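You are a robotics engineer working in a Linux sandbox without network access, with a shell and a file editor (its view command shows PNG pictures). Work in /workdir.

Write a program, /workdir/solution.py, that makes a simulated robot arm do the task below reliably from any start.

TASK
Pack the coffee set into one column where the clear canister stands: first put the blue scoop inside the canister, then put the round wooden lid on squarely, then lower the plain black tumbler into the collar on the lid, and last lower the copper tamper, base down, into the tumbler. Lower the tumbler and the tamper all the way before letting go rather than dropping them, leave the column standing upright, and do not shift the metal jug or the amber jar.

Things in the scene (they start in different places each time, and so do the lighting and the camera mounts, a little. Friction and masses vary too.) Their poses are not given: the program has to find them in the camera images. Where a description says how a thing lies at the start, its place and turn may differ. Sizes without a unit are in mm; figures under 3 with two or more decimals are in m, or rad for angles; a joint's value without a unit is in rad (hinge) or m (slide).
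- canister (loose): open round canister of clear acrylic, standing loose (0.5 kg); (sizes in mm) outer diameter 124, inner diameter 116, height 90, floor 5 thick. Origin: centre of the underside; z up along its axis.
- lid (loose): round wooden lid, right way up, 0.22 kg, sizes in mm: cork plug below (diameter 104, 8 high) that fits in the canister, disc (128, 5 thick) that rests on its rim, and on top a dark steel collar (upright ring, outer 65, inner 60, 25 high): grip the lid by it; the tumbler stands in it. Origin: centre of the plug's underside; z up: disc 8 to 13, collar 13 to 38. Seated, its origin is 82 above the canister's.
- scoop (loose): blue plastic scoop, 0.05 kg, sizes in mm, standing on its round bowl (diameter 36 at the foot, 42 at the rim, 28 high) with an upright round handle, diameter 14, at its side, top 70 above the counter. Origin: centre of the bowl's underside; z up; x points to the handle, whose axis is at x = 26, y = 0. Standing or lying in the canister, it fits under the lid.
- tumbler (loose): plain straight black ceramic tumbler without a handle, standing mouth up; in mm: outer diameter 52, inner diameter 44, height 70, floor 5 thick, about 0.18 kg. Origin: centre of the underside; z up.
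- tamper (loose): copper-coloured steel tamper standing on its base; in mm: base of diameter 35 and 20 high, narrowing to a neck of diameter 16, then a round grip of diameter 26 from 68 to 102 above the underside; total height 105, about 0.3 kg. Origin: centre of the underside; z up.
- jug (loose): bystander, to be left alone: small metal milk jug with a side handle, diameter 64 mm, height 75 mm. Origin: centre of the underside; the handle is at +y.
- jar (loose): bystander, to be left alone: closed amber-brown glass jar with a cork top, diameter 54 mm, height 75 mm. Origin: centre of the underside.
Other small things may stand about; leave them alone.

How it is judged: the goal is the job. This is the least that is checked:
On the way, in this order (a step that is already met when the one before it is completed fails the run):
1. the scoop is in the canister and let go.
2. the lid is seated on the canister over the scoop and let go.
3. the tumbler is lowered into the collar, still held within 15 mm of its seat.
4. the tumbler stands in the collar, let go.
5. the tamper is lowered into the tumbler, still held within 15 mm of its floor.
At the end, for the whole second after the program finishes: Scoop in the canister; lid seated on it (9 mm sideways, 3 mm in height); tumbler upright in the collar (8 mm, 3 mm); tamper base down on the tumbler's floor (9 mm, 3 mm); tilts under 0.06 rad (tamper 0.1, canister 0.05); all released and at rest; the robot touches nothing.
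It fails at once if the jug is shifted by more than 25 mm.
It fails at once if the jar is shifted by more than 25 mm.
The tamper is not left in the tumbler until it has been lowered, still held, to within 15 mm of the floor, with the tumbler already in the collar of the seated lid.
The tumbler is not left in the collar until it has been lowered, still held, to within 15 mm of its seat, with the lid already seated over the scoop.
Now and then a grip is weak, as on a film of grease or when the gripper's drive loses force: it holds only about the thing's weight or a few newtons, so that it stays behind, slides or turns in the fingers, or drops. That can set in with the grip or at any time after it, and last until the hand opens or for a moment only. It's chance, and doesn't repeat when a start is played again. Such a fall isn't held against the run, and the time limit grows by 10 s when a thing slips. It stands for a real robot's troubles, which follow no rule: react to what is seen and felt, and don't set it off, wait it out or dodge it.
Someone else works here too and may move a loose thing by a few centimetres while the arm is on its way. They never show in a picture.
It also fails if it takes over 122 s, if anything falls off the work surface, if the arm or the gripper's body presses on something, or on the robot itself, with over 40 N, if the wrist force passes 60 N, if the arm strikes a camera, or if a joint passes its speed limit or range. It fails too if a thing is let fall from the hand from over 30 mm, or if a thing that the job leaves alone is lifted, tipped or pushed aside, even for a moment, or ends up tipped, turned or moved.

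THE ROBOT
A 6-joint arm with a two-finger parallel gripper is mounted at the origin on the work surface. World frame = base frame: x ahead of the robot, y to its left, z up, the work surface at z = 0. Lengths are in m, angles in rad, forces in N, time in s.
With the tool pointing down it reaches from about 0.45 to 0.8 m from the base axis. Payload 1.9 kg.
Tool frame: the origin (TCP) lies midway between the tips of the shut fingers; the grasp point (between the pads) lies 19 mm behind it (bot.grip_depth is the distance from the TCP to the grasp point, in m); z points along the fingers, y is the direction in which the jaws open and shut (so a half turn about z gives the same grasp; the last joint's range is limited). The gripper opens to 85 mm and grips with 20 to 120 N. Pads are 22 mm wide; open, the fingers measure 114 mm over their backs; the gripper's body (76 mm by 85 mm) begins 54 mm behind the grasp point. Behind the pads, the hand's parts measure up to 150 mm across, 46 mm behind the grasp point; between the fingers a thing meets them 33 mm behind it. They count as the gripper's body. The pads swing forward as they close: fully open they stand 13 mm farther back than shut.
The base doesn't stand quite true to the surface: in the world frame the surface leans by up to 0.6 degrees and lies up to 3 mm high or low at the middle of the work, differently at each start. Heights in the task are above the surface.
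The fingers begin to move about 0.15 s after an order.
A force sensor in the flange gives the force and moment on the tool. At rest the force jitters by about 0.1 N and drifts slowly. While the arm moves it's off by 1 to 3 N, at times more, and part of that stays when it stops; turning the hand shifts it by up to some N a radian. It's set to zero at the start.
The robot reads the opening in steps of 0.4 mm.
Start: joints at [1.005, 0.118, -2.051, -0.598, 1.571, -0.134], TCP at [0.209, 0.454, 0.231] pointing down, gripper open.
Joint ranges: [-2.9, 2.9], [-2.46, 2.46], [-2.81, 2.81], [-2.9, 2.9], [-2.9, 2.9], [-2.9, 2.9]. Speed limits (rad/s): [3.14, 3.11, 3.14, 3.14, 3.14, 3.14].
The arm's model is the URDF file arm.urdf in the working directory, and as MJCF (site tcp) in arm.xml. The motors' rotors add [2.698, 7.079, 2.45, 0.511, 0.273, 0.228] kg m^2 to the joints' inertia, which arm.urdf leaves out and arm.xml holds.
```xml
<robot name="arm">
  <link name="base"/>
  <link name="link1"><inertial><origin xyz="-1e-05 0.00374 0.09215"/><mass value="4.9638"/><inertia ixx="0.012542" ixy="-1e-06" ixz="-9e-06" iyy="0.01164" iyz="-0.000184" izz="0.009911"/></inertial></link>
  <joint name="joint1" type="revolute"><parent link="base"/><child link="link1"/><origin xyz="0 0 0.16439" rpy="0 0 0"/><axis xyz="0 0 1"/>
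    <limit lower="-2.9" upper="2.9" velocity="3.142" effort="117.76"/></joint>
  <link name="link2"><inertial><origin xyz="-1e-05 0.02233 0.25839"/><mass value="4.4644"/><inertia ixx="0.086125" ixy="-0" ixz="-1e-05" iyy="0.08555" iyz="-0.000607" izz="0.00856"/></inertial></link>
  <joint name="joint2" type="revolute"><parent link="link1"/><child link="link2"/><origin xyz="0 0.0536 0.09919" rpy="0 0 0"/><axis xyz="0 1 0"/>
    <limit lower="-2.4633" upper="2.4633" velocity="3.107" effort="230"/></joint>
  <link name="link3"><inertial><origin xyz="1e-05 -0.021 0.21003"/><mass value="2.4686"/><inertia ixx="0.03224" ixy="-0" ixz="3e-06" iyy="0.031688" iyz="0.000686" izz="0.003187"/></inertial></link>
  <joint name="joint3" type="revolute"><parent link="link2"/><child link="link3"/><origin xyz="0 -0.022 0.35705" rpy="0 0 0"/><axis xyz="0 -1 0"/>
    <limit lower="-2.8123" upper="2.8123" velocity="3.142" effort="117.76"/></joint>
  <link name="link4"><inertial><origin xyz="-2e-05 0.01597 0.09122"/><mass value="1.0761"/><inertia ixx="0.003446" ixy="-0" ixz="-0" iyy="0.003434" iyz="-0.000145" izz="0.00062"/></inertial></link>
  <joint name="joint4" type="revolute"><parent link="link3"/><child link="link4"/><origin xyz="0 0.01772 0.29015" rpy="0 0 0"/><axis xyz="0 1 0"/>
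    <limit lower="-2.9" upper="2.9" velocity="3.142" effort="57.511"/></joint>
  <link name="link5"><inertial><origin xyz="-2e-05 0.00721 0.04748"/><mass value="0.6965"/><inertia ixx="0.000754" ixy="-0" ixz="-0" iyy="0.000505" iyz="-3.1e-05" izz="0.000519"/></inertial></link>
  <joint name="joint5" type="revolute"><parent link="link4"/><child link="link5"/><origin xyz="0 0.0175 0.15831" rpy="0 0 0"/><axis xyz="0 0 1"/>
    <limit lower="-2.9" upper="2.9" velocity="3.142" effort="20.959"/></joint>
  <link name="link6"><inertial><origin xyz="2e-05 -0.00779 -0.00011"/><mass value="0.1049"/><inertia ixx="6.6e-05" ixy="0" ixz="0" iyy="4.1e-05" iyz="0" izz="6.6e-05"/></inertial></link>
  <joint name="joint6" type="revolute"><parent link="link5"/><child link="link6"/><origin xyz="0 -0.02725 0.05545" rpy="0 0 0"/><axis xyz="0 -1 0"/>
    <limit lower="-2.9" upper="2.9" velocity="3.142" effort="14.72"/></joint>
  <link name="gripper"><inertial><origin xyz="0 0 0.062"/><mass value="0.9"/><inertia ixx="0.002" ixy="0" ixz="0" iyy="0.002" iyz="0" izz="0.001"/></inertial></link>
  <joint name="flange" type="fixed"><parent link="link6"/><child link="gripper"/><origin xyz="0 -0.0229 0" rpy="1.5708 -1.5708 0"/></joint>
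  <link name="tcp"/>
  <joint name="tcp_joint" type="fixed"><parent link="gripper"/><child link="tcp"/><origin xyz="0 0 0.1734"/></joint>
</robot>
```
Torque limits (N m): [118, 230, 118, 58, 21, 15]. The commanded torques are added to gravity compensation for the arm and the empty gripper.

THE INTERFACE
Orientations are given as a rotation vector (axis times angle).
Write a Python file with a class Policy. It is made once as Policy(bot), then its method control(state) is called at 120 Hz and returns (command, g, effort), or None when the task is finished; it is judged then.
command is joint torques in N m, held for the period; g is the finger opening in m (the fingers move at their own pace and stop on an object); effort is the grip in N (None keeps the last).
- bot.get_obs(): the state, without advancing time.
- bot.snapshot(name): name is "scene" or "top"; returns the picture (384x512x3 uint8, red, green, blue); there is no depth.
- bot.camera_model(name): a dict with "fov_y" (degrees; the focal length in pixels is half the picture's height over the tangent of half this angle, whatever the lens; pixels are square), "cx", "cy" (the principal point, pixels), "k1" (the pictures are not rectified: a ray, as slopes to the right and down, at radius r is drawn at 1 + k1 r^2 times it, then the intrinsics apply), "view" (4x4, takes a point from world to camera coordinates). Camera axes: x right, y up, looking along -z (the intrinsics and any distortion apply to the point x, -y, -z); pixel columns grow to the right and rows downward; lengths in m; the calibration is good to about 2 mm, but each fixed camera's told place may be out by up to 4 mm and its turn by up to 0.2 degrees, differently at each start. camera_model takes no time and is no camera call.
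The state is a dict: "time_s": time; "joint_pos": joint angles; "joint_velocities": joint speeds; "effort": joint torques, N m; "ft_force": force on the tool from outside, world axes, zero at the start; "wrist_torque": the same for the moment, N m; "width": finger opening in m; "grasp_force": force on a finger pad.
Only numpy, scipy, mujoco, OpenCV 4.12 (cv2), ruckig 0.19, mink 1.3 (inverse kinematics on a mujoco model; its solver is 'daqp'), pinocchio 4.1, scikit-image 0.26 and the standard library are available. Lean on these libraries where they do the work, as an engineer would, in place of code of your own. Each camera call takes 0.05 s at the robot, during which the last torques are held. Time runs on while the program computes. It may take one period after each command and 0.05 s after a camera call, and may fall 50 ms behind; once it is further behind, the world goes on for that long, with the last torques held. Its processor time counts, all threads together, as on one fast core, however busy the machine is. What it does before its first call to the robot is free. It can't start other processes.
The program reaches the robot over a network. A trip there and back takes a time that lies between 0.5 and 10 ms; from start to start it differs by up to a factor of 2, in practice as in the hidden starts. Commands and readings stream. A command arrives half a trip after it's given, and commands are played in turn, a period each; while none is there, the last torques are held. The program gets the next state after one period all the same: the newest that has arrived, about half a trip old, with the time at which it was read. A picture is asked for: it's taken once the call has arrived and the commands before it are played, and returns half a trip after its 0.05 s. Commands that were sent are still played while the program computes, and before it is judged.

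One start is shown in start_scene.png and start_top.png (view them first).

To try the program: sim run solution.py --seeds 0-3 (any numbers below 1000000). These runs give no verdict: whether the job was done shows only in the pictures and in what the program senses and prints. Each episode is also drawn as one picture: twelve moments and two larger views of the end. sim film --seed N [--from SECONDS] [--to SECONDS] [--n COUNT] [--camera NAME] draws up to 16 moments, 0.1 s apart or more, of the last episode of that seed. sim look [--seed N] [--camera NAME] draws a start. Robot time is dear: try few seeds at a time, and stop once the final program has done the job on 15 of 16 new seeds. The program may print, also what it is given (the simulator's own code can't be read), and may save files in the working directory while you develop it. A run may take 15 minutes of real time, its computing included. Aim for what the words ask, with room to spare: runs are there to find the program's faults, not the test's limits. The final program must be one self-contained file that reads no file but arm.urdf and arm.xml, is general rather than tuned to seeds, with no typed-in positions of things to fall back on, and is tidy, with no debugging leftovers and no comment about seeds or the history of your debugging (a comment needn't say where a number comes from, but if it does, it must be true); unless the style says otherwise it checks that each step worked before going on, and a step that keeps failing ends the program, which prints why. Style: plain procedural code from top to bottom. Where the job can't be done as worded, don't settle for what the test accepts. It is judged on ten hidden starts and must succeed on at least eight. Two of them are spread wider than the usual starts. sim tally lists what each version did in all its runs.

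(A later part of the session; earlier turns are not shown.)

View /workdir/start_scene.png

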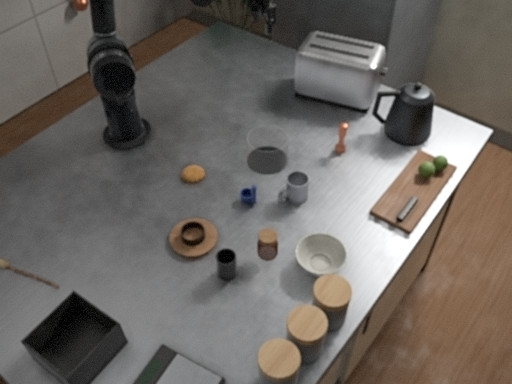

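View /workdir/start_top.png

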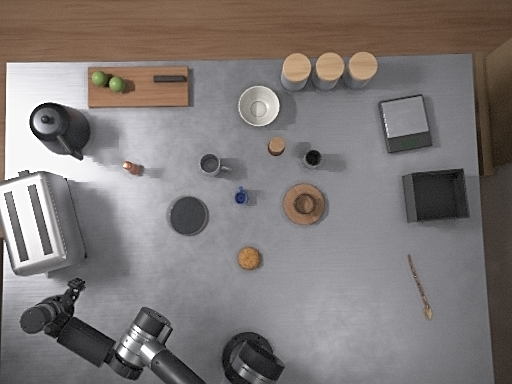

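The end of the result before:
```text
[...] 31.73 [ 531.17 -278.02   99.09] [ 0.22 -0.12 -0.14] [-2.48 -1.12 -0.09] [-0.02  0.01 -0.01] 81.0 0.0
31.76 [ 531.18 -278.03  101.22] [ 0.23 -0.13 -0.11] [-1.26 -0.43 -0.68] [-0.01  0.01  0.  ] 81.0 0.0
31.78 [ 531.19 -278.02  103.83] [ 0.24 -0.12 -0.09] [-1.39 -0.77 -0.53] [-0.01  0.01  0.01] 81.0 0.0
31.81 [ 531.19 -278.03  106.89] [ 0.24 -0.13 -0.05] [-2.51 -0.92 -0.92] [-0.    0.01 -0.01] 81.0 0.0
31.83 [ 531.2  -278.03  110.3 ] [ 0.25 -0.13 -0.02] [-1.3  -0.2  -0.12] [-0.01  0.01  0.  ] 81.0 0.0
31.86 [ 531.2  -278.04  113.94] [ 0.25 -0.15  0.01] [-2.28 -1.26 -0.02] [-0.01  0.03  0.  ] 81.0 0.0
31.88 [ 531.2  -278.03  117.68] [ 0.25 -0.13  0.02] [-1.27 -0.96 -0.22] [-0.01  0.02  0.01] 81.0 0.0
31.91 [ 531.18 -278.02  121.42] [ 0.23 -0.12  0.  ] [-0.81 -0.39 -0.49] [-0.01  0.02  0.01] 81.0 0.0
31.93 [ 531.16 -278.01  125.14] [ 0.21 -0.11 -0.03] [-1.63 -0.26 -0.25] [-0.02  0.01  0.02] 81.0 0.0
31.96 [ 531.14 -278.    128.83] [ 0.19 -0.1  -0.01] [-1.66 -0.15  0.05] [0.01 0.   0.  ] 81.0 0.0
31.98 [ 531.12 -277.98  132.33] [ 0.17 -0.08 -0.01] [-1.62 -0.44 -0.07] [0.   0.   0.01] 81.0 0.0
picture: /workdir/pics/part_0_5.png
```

```bash
cd /workdir; cat > dev/rp.py <<'E'
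import pickle,sys,glob,numpy as np,cv2
sys.path.insert(0,'.'); import solution as s
from solution import *
np.set_printoptions(precision=1,suppress=True,linewidth=200)
def load(L,k):
    rig.told=L['told']; rig.fix=k['fix']; rig.cameras={n:make_camera(n,rig.fix) for n in CAMERAS}
    rig.state=k['state']; rig.things=dict(k['things']); rig.held=k['held']; rig.packed=k['packed']; rig.views={}; rig.goal=rig.state['joint_pos']
    for n,p in zip(CAMERAS,k['pics']):
        rig.views[n]=contrasts(p.astype('f')); rig.views[n]['clear']=np.ones(p.shape[:2],'f'); paint(rig.views[n]['clear'],rig.cameras[n],robot_pieces())
def crop(k,view,P,items,half=36,z=4):
    c=rig.cameras[view]; u=np.clip(np.round(project(c,P)).astype(int)-half,0,[512-2*half,384-2*half])
    im=k['pics'][CAMERAS.index(view)][u[1]:u[1]+2*half,u[0]:u[0]+2*half,::-1]
    im=cv2.resize((255*(im/255.)**.7).astype('uint8'),None,fx=z,fy=z,interpolation=cv2.INTER_CUBIC)
    m=cv2.resize(rig.views[view]['clear'][u[1]:u[1]+2*half,u[0]:u[0]+2*half],None,fx=z,fy=z,interpolation=0)
    im[cv2.Canny((m*255).astype('uint8'),50,100)>0]=(0,255,255)
    for name,at in items:
        for q in outline(c,placed(BODY[name],at))[0][::2]: cv2.circle(im,tuple(np.round((q-u+.5)*z-.5).astype(int)),1,(0,255,0),-1)
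    return im
if __name__=='__main__':
  rows=[]
  for f in sys.argv[1:]:
    L=pickle.load(open('logs/%s.pkl'%f,'rb')); r=[]
    for i,k in enumerate(L['looks']):
        load(L,k)
        if rig.held: at=held_pose(); r.append(crop(k,'scene',at.p,[(rig.held.name,at)]))
        elif i and L['looks'][i-1]['held'] and len(rig.packed)>2: n=rig.packed[-1]; r.append(crop(k,'scene',rig.things[n].p,[(n,rig.things[n])]))
    rows.append(np.hstack(r[:6]))
  cv2.imwrite('pics/z.png',np.vstack(rows))
E
python dev/rp.py 00086 13069 21187 31433
```

View /workdir/pics/z.png

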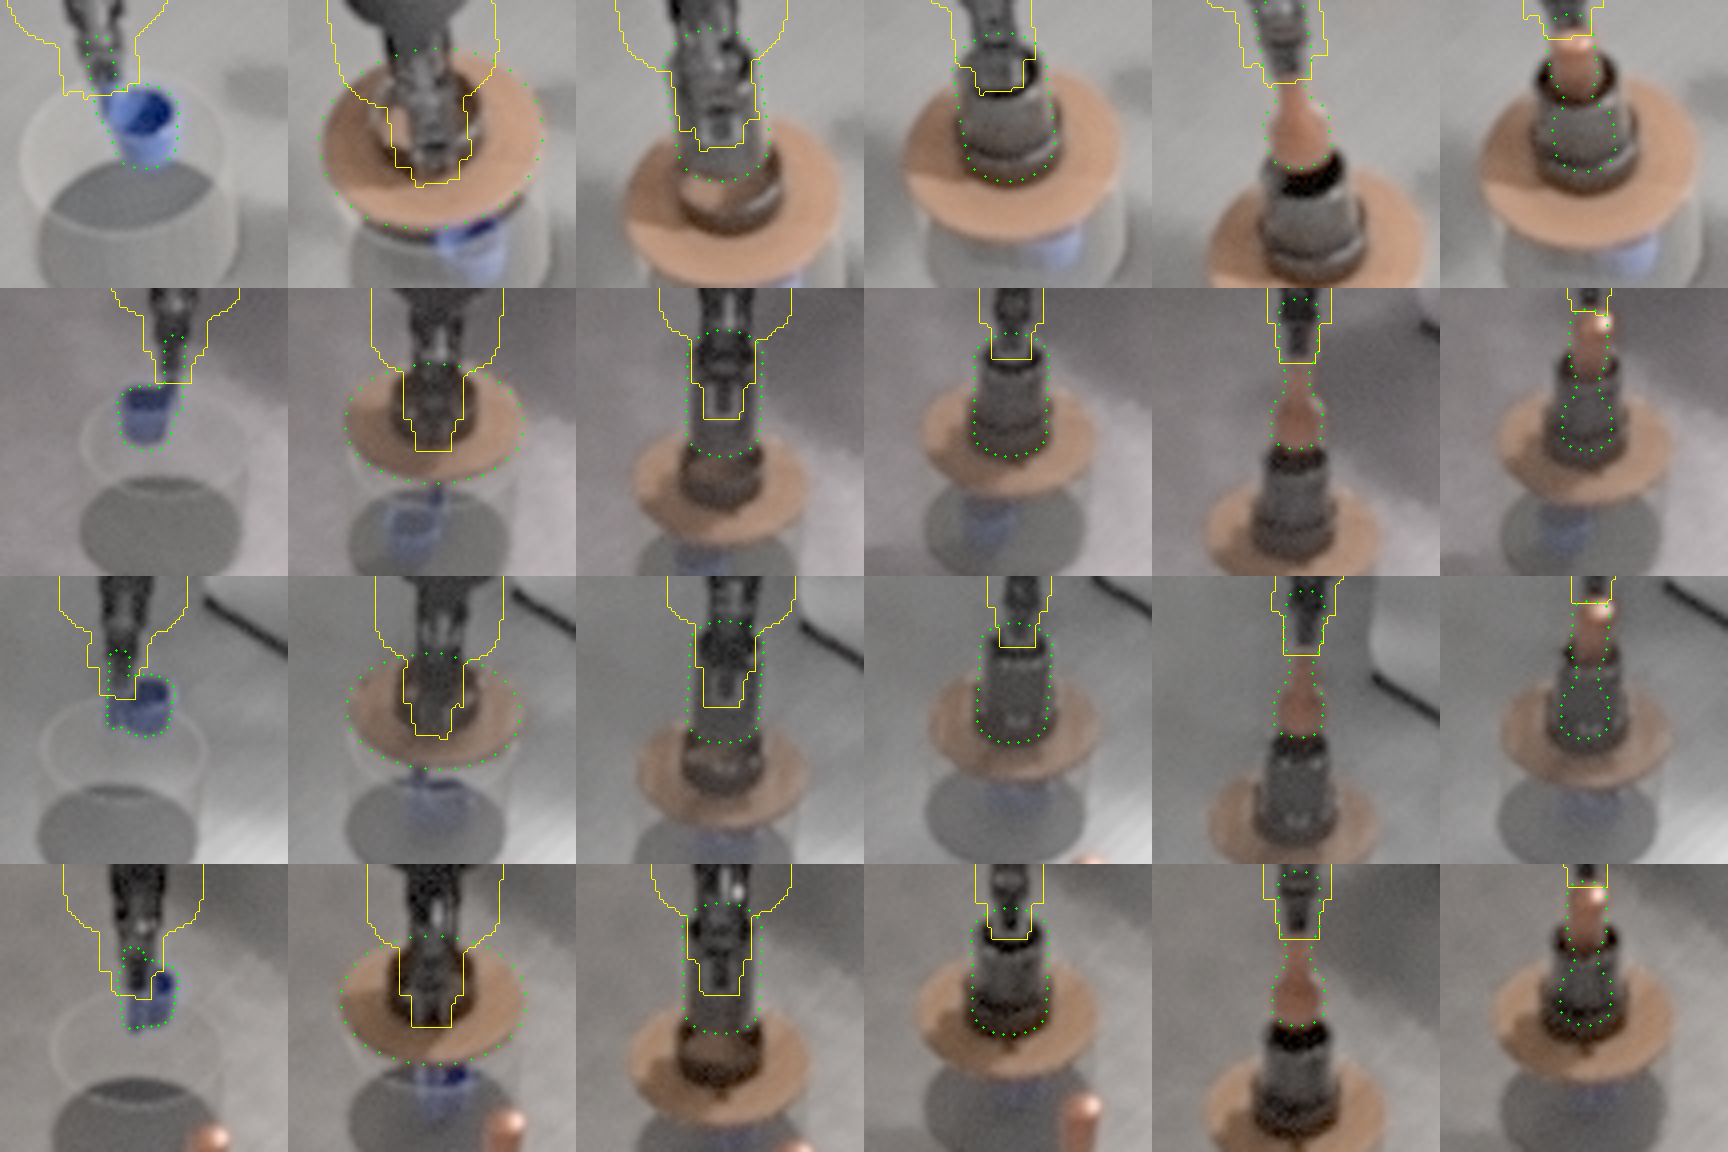

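```bash
cd /workdir; cat > dev/t5.py <<'E'
import sys,time; sys.path.insert(0,'dev')
from rp import *
class Bot:
    def __init__(s,d): s.d=d; s.i=0
    def camera_model(s,n): return s.d[n]['cam']
    def get_obs(s): return s.d['st']
    def snapshot(s,n): s.i+=1; return s.d[n]['imgs'][s.i%3]
def start(f):
    d=pickle.load(open(f,'rb')); P=Policy(Bot(d)); rig.state=d['st']
    for _ in first_survey(): pass
    return d
if __name__=='__main__':
  ims=[];cr=[]
  for i,f in enumerate(sorted(glob.glob('data/g*.pkl'))):
    t=time.time(); d=start(f); v=rig.views['top']
    print(i,'%.1fs'%(time.time()-t),' '.join('%s %.2f'%(n,a.score) for n,a in rig.things.items()),rig.fix*1e3)
    l=np.clip(-16*v['dark'],0,255).astype('uint8'); bg=cv2.medianBlur(l,61).astype('f')
    odd=((abs(v['warm'])>.7)|(abs(v['blue'])>.7)|(l>1.25*bg)).astype('uint8')
    free=np.ones(l.shape,'f')
    for n,a in rig.things.items(): paint(free,rig.cameras['top'],placed(BODY[n],a))
    odd=cv2.morphologyEx(odd*(cv2.erode(free,np.ones((7,7)))>0).astype('uint8'),cv2.MORPH_OPEN,np.ones((4,4)))
    im=d['top']['imgs'][0][:,:,::-1].copy(); im[odd>0,1]=255; ims.append(im[70:310,90:410])
    k=dict(pics=[d[n]['imgs'][0] for n in CAMERAS]); a=rig.things['scoop']
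    cr.append(np.hstack([crop(k,n,middle('scoop',a),[('scoop',a)],20,4) for n in CAMERAS]))
  cv2.imwrite('pics/z.png',np.vstack([np.hstack(ims[i:i+5]) for i in range(0,20,5)]+[np.hstack(cr[i:i+5]) for i in range(0,20,5)]))
E
python dev/t5.py
```

View /workdir/pics/z.png

```text
0 2.9s lid 0.76 scoop 0.65 canister 0.46 jar 0.72 tamper 0.76 tumbler 0.72 jug 0.57 [ 0.9 -1.7  1.  -1.1 -1.8 -0.7 -0.9  1.7  0.3 -0.8  0.3  0.4 -0.9 -1.7  4.1]
1 2.3s lid 0.75 scoop 0.73 canister 0.56 jar 0.66 tamper 0.73 tumbler 0.73 jug 0.62 [ 0.3 -0.2 -0.5 -0.2  0.1  0.  -0.3  0.2  1.2 -1.3  0.2 -0.2 -0.5  4.1 -3.4]
2 2.2s lid 0.77 scoop 0.65 canister 0.52 jar 0.65 tamper 0.68 tumbler 0.71 jug 0.60 [ 0.6  0.7  0.5 -0.8  0.6  0.8 -0.6 -0.7 -1.   0.6  0.7 -0.9  0.3  3.3  3.9]
3 2.1s lid 0.74 scoop 0.68 canister 0.49 jar 0.69 tamper 0.73 tumbler 0.72 jug 0.58 [ 0.2 -0.6 -0.4 -0.1 -0.7 -0.  -0.2  0.6  1.1 -1.6  0.3 -0.4 -0.4  7.8  0.7]
4 2.0s lid 0.71 scoop 0.70 canister 0.52 jar 0.63 tamper 0.71 tumbler 0.67 jug 0.51 [-0.7 -0.4 -0.1  0.9 -0.4 -0.2  0.7  0.4 -0.   0.4 -0.3 -0.2  0.1  3.1  3.9]
5 2.2s lid 0.74 scoop 0.69 canister 0.55 jar 0.61 tamper 0.74 tumbler 0.68 jug 0.57 [ 0.6 -0.2 -0.4 -0.4 -0.5  0.4 -0.6  0.2  1.1 -1.1  0.3 -0.6 -0.4  4.5  4.8]
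6 1.9s lid 0.72 scoop 0.41 canister 0.49 jar 0.69 tamper 0.72 tumbler 0.69 jug 0.58 [-0.1 -0.   0.1  0.1  0.  -0.8  0.1  0.  -0.4  0.6  1.1  0.   0.2  3.9  6. ]
7 2.1s lid 0.77 scoop 0.71 canister 0.56 jar 0.68 tamper 0.75 tumbler 0.72 jug 0.60 [ 0.6  2.1 -1.  -0.4  2.   0.2 -0.6 -2.1  0.5  0.3  1.5 -0.1  0.4  2.4  0.3]
8 2.0s lid 0.69 scoop 0.59 canister 0.53 jar 0.69 tamper 0.70 tumbler 0.67 jug 0.54 [ 1.2 -1.1  0.8 -1.2 -1.2  0.2 -1.2  1.1  0.2 -0.8  0.4 -0.4 -0.7  1.8  5.3]
9 3.4s lid 0.76 scoop 0.66 canister 0.50 jar 0.64 tamper 0.72 tumbler 0.71 jug 0.68 [-1.1 -1.1  1.1  1.2 -1.3 -0.9  1.1  1.1 -1.8  1.2 -0.1  0.1  0.4  5.3  7.1]
10 2.7s lid 0.79 scoop 0.73 canister 0.52 jar 0.68 tamper 0.73 tumbler 0.70 jug 0.59 [ 0.6  0.   0.3 -0.6  0.1 -0.5 -0.6 -0.  -0.1 -0.   1.1 -0.  -0.1  3.2  2.9]
11 2.2s lid 0.73 scoop 0.69 canister 0.56 jar 0.65 tamper 0.73 tumbler 0.65 jug 0.54 [-1.7  0.1  0.7  1.6 -0.1 -0.6  1.7 -0.1 -2.3  2.5 -0.5  0.2  1.  -1.3  5.7]
12 2.0s lid 0.75 scoop 0.70 canister 0.51 jar 0.66 tamper 0.75 tumbler 0.75 jug 0.72 [ 0.1  0.   0.   0.   0.1  0.6 -0.1 -0.   0.1 -0.1  0.6 -1.3 -0.  10.1  7. ]
13 2.1s lid 0.80 scoop 0.65 canister 0.53 jar 0.70 tamper 0.67 tumbler 0.66 jug 0.54 [ 0.  -0.7  0.6  0.  -0.6  0.5 -0.   0.7 -0.4  0.2  0.  -1.1 -0.1  6.7  6.6]
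14 1.9s lid 0.76 scoop 0.70 canister 0.56 jar 0.65 tamper 0.74 tumbler 0.69 jug 0.69 [-0.2  0.8  0.4  0.1  0.8  0.7  0.2 -0.8 -1.4  1.4  0.1 -0.7  0.7  1.3  3.2]
15 2.3s lid 0.78 scoop 0.71 canister 0.61 jar 0.67 tamper 0.74 tumbler 0.76 jug 0.69 [-0.9  0.2  0.6  0.9  0.2  0.4  0.9 -0.2 -1.9  1.6 -0.1 -0.9  0.8  6.1  5.3]
16 1.9s lid 0.65 scoop 0.59 canister 0.51 jar 0.66 tamper 0.72 tumbler 0.68 jug 0.62 [-0.1  0.1  1.   0.1  0.4 -0.1  0.1 -0.1 -1.6  1.9  0.5 -0.5  0.4  1.3  7. ]
17 1.9s lid 0.70 scoop 0.64 canister 0.53 jar 0.62 tamper 0.71 tumbler 0.67 jug 0.57 [ 0.1  0.9  0.  -0.1  0.8 -0.2 -0.1 -0.9 -0.6  0.8  0.6  0.2  0.3 -0.4  0.2]
18 2.0s lid 0.77 scoop 0.70 canister 0.56 jar 0.67 tamper 0.73 tumbler 0.73 jug 0.56 [-1.  -0.1  0.3  1.1 -0.  -0.   1.   0.1 -1.2  1.6 -0.4 -0.3  0.6  0.4  5.2]
19 2.1s lid 0.76 scoop 0.69 canister 0.53 jar 0.65 tamper 0.73 tumbler 0.71 jug 0.65 [ 0.8  0.3 -0.3 -0.9  0.   0.1 -0.8 -0.2  0.9 -1.6  0.6 -0.1 -0.4  4.2 -3.7]
```

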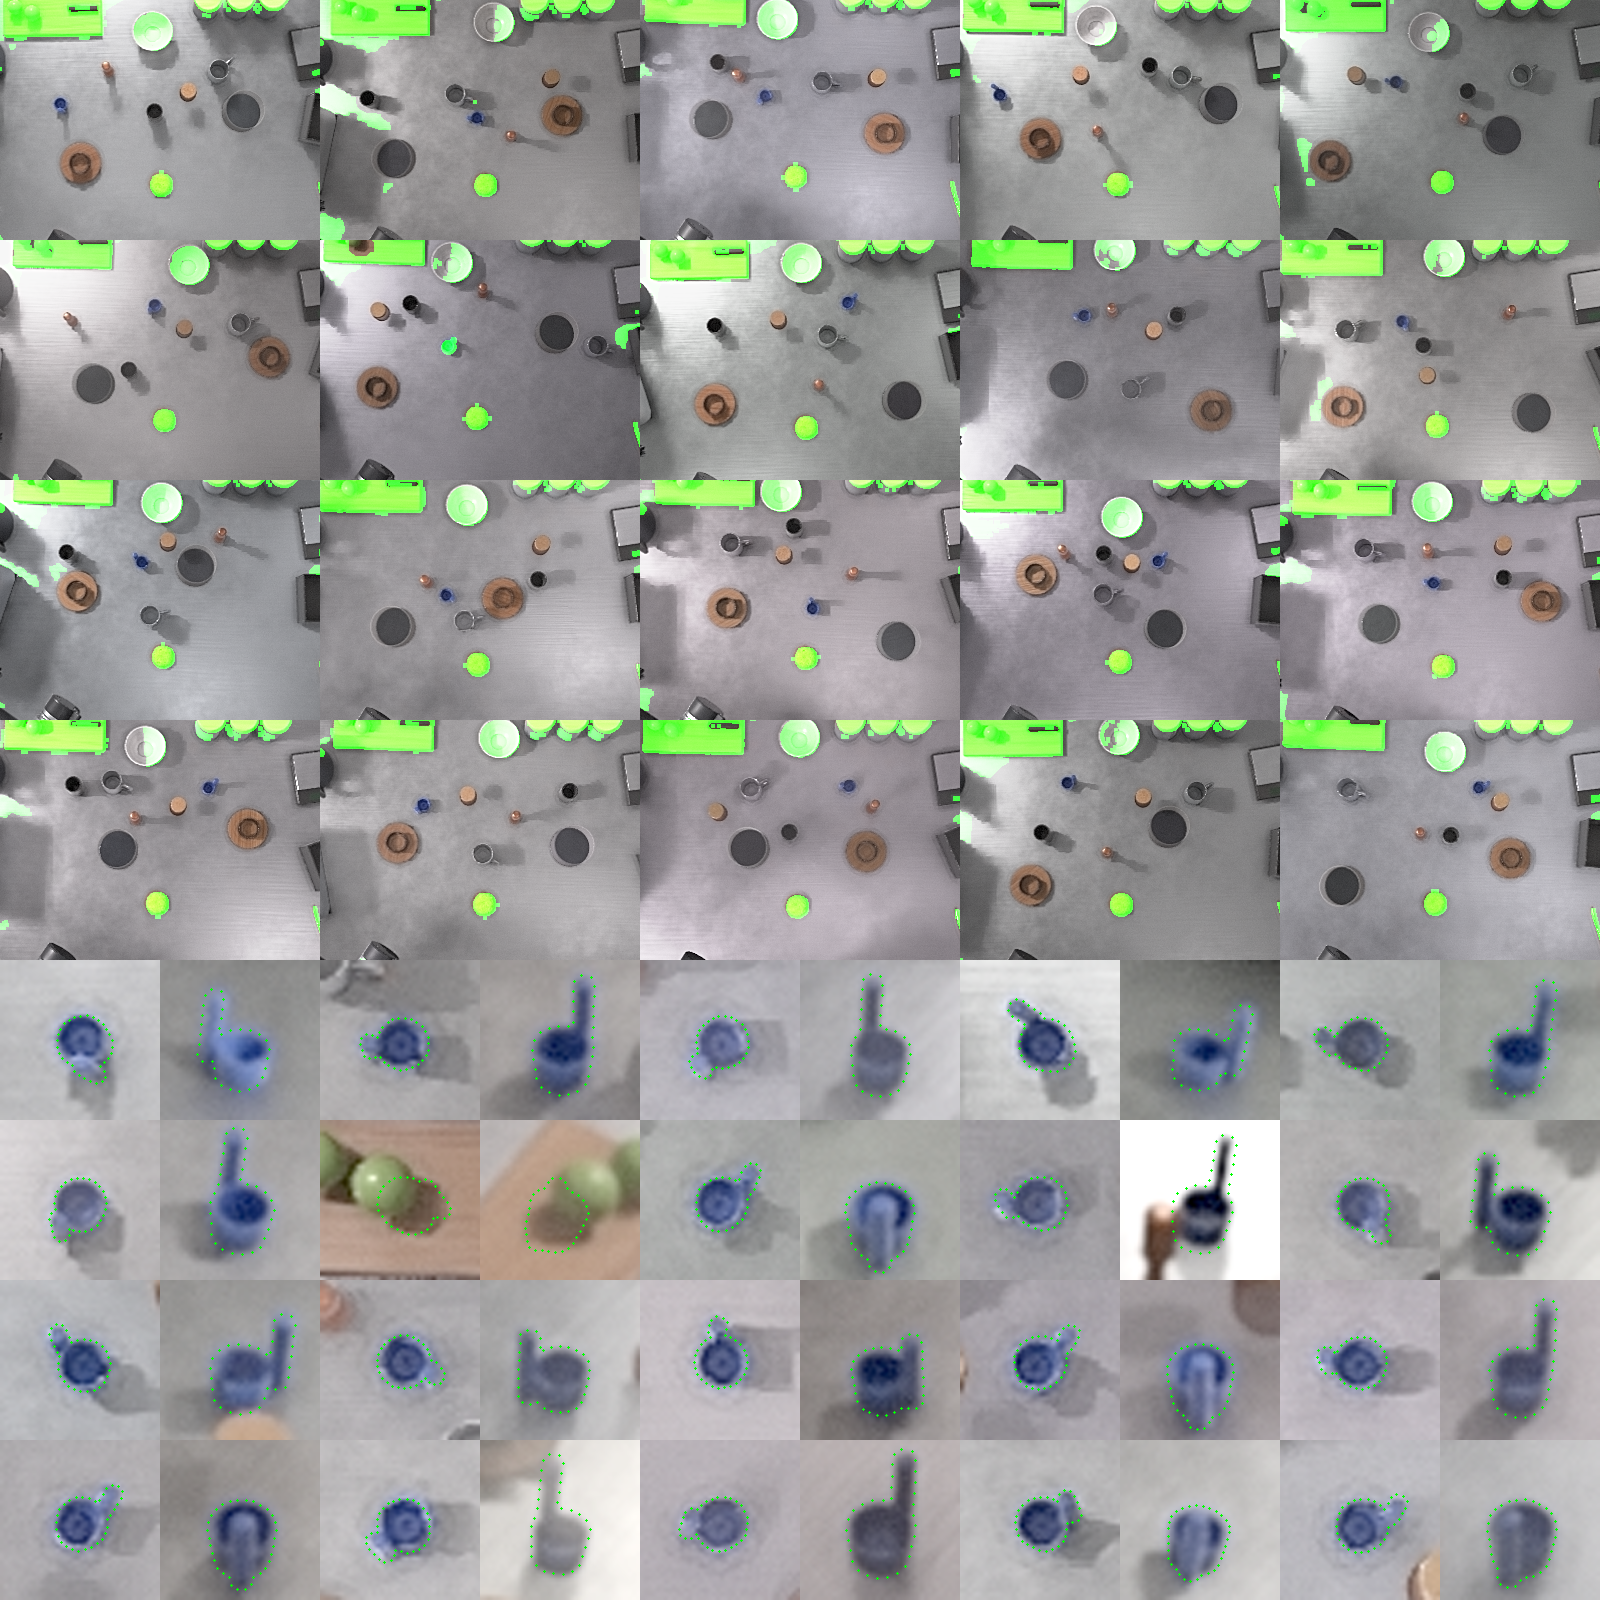

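```bash
cd /workdir; cat > dev/t6.py <<'E'
import sys,time; sys.path.insert(0,'dev')
from rp import *
ims=[];res=pickle.load(open('data/res.pkl','rb'));cr=[]
for i,f in enumerate(sorted(glob.glob('data/g*.pkl'))):
    d=pickle.load(open(f,'rb')); v=contrasts(np.mean(d['top']['imgs'][:2],0,dtype='f'))
    ims.append(np.clip(128-100*v['blue'],0,255)[70:310,90:410])
    if i<10:
        rig.told={n:d[n]['cam'] for n in CAMERAS}; rig.cameras={n:make_camera(n,np.zeros(15)) for n in CAMERAS}; rig.views={n:dict(clear=np.ones((384,512))) for n in CAMERAS}
        k=dict(pics=[d[n]['imgs'][0] for n in CAMERAS]); a=pose(res[i]['jug'][4],np.eye(3))
        cr.append(cv2.cvtColor(crop(k,'scene',middle('jug',a),[],20,4),cv2.COLOR_BGR2GRAY))
cv2.imwrite('pics/z.png',np.vstack([np.hstack(ims[i:i+5]) for i in range(0,20,5)]+[np.hstack(cr)]))
E
python dev/t6.py; grep -h check logs/31433.txt logs/10207.txt | grep scoop
```

View /workdir/pics/z.png

```text
5.12 check scoop near [ 6.4  -0.4   0.04] 0.363 0.862 far [16.6  -8.3   0.06] 0.686 1.000
6.34 check scoop near [-0.3  0.3 -0. ] 0.673 0.853 far [-0.3  0.3 -0. ] 0.673 0.853
7.43 check scoop near [-0.   0.9  0. ] 0.650 0.604 far [-0.   0.9  0. ] 0.650 0.604
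18.77 check scoop near [-0.6  -1.4  -0.01] 0.483 1.000 far [-0.9  -1.2  -0.01] 0.483 1.000
4.38 check scoop near [-4.4  6.4 -0. ] 0.288 1.000 far [-12.9   20.     0.01] 0.663 0.899
5.58 check scoop near [ 0.3 -0.   0. ] 0.667 1.000 far [ 0.3 -0.   0. ] 0.667 1.000
6.66 check scoop near [ 0.5 -0.6  0. ] 0.659 0.769 far [ 0.  -0.3 -0. ] 0.652 0.772
[ WARN:0@1.024] global loadsave.cpp:1063 imwrite_ Unsupported depth image for selected encoder is fallbacked to CV_8U.
```

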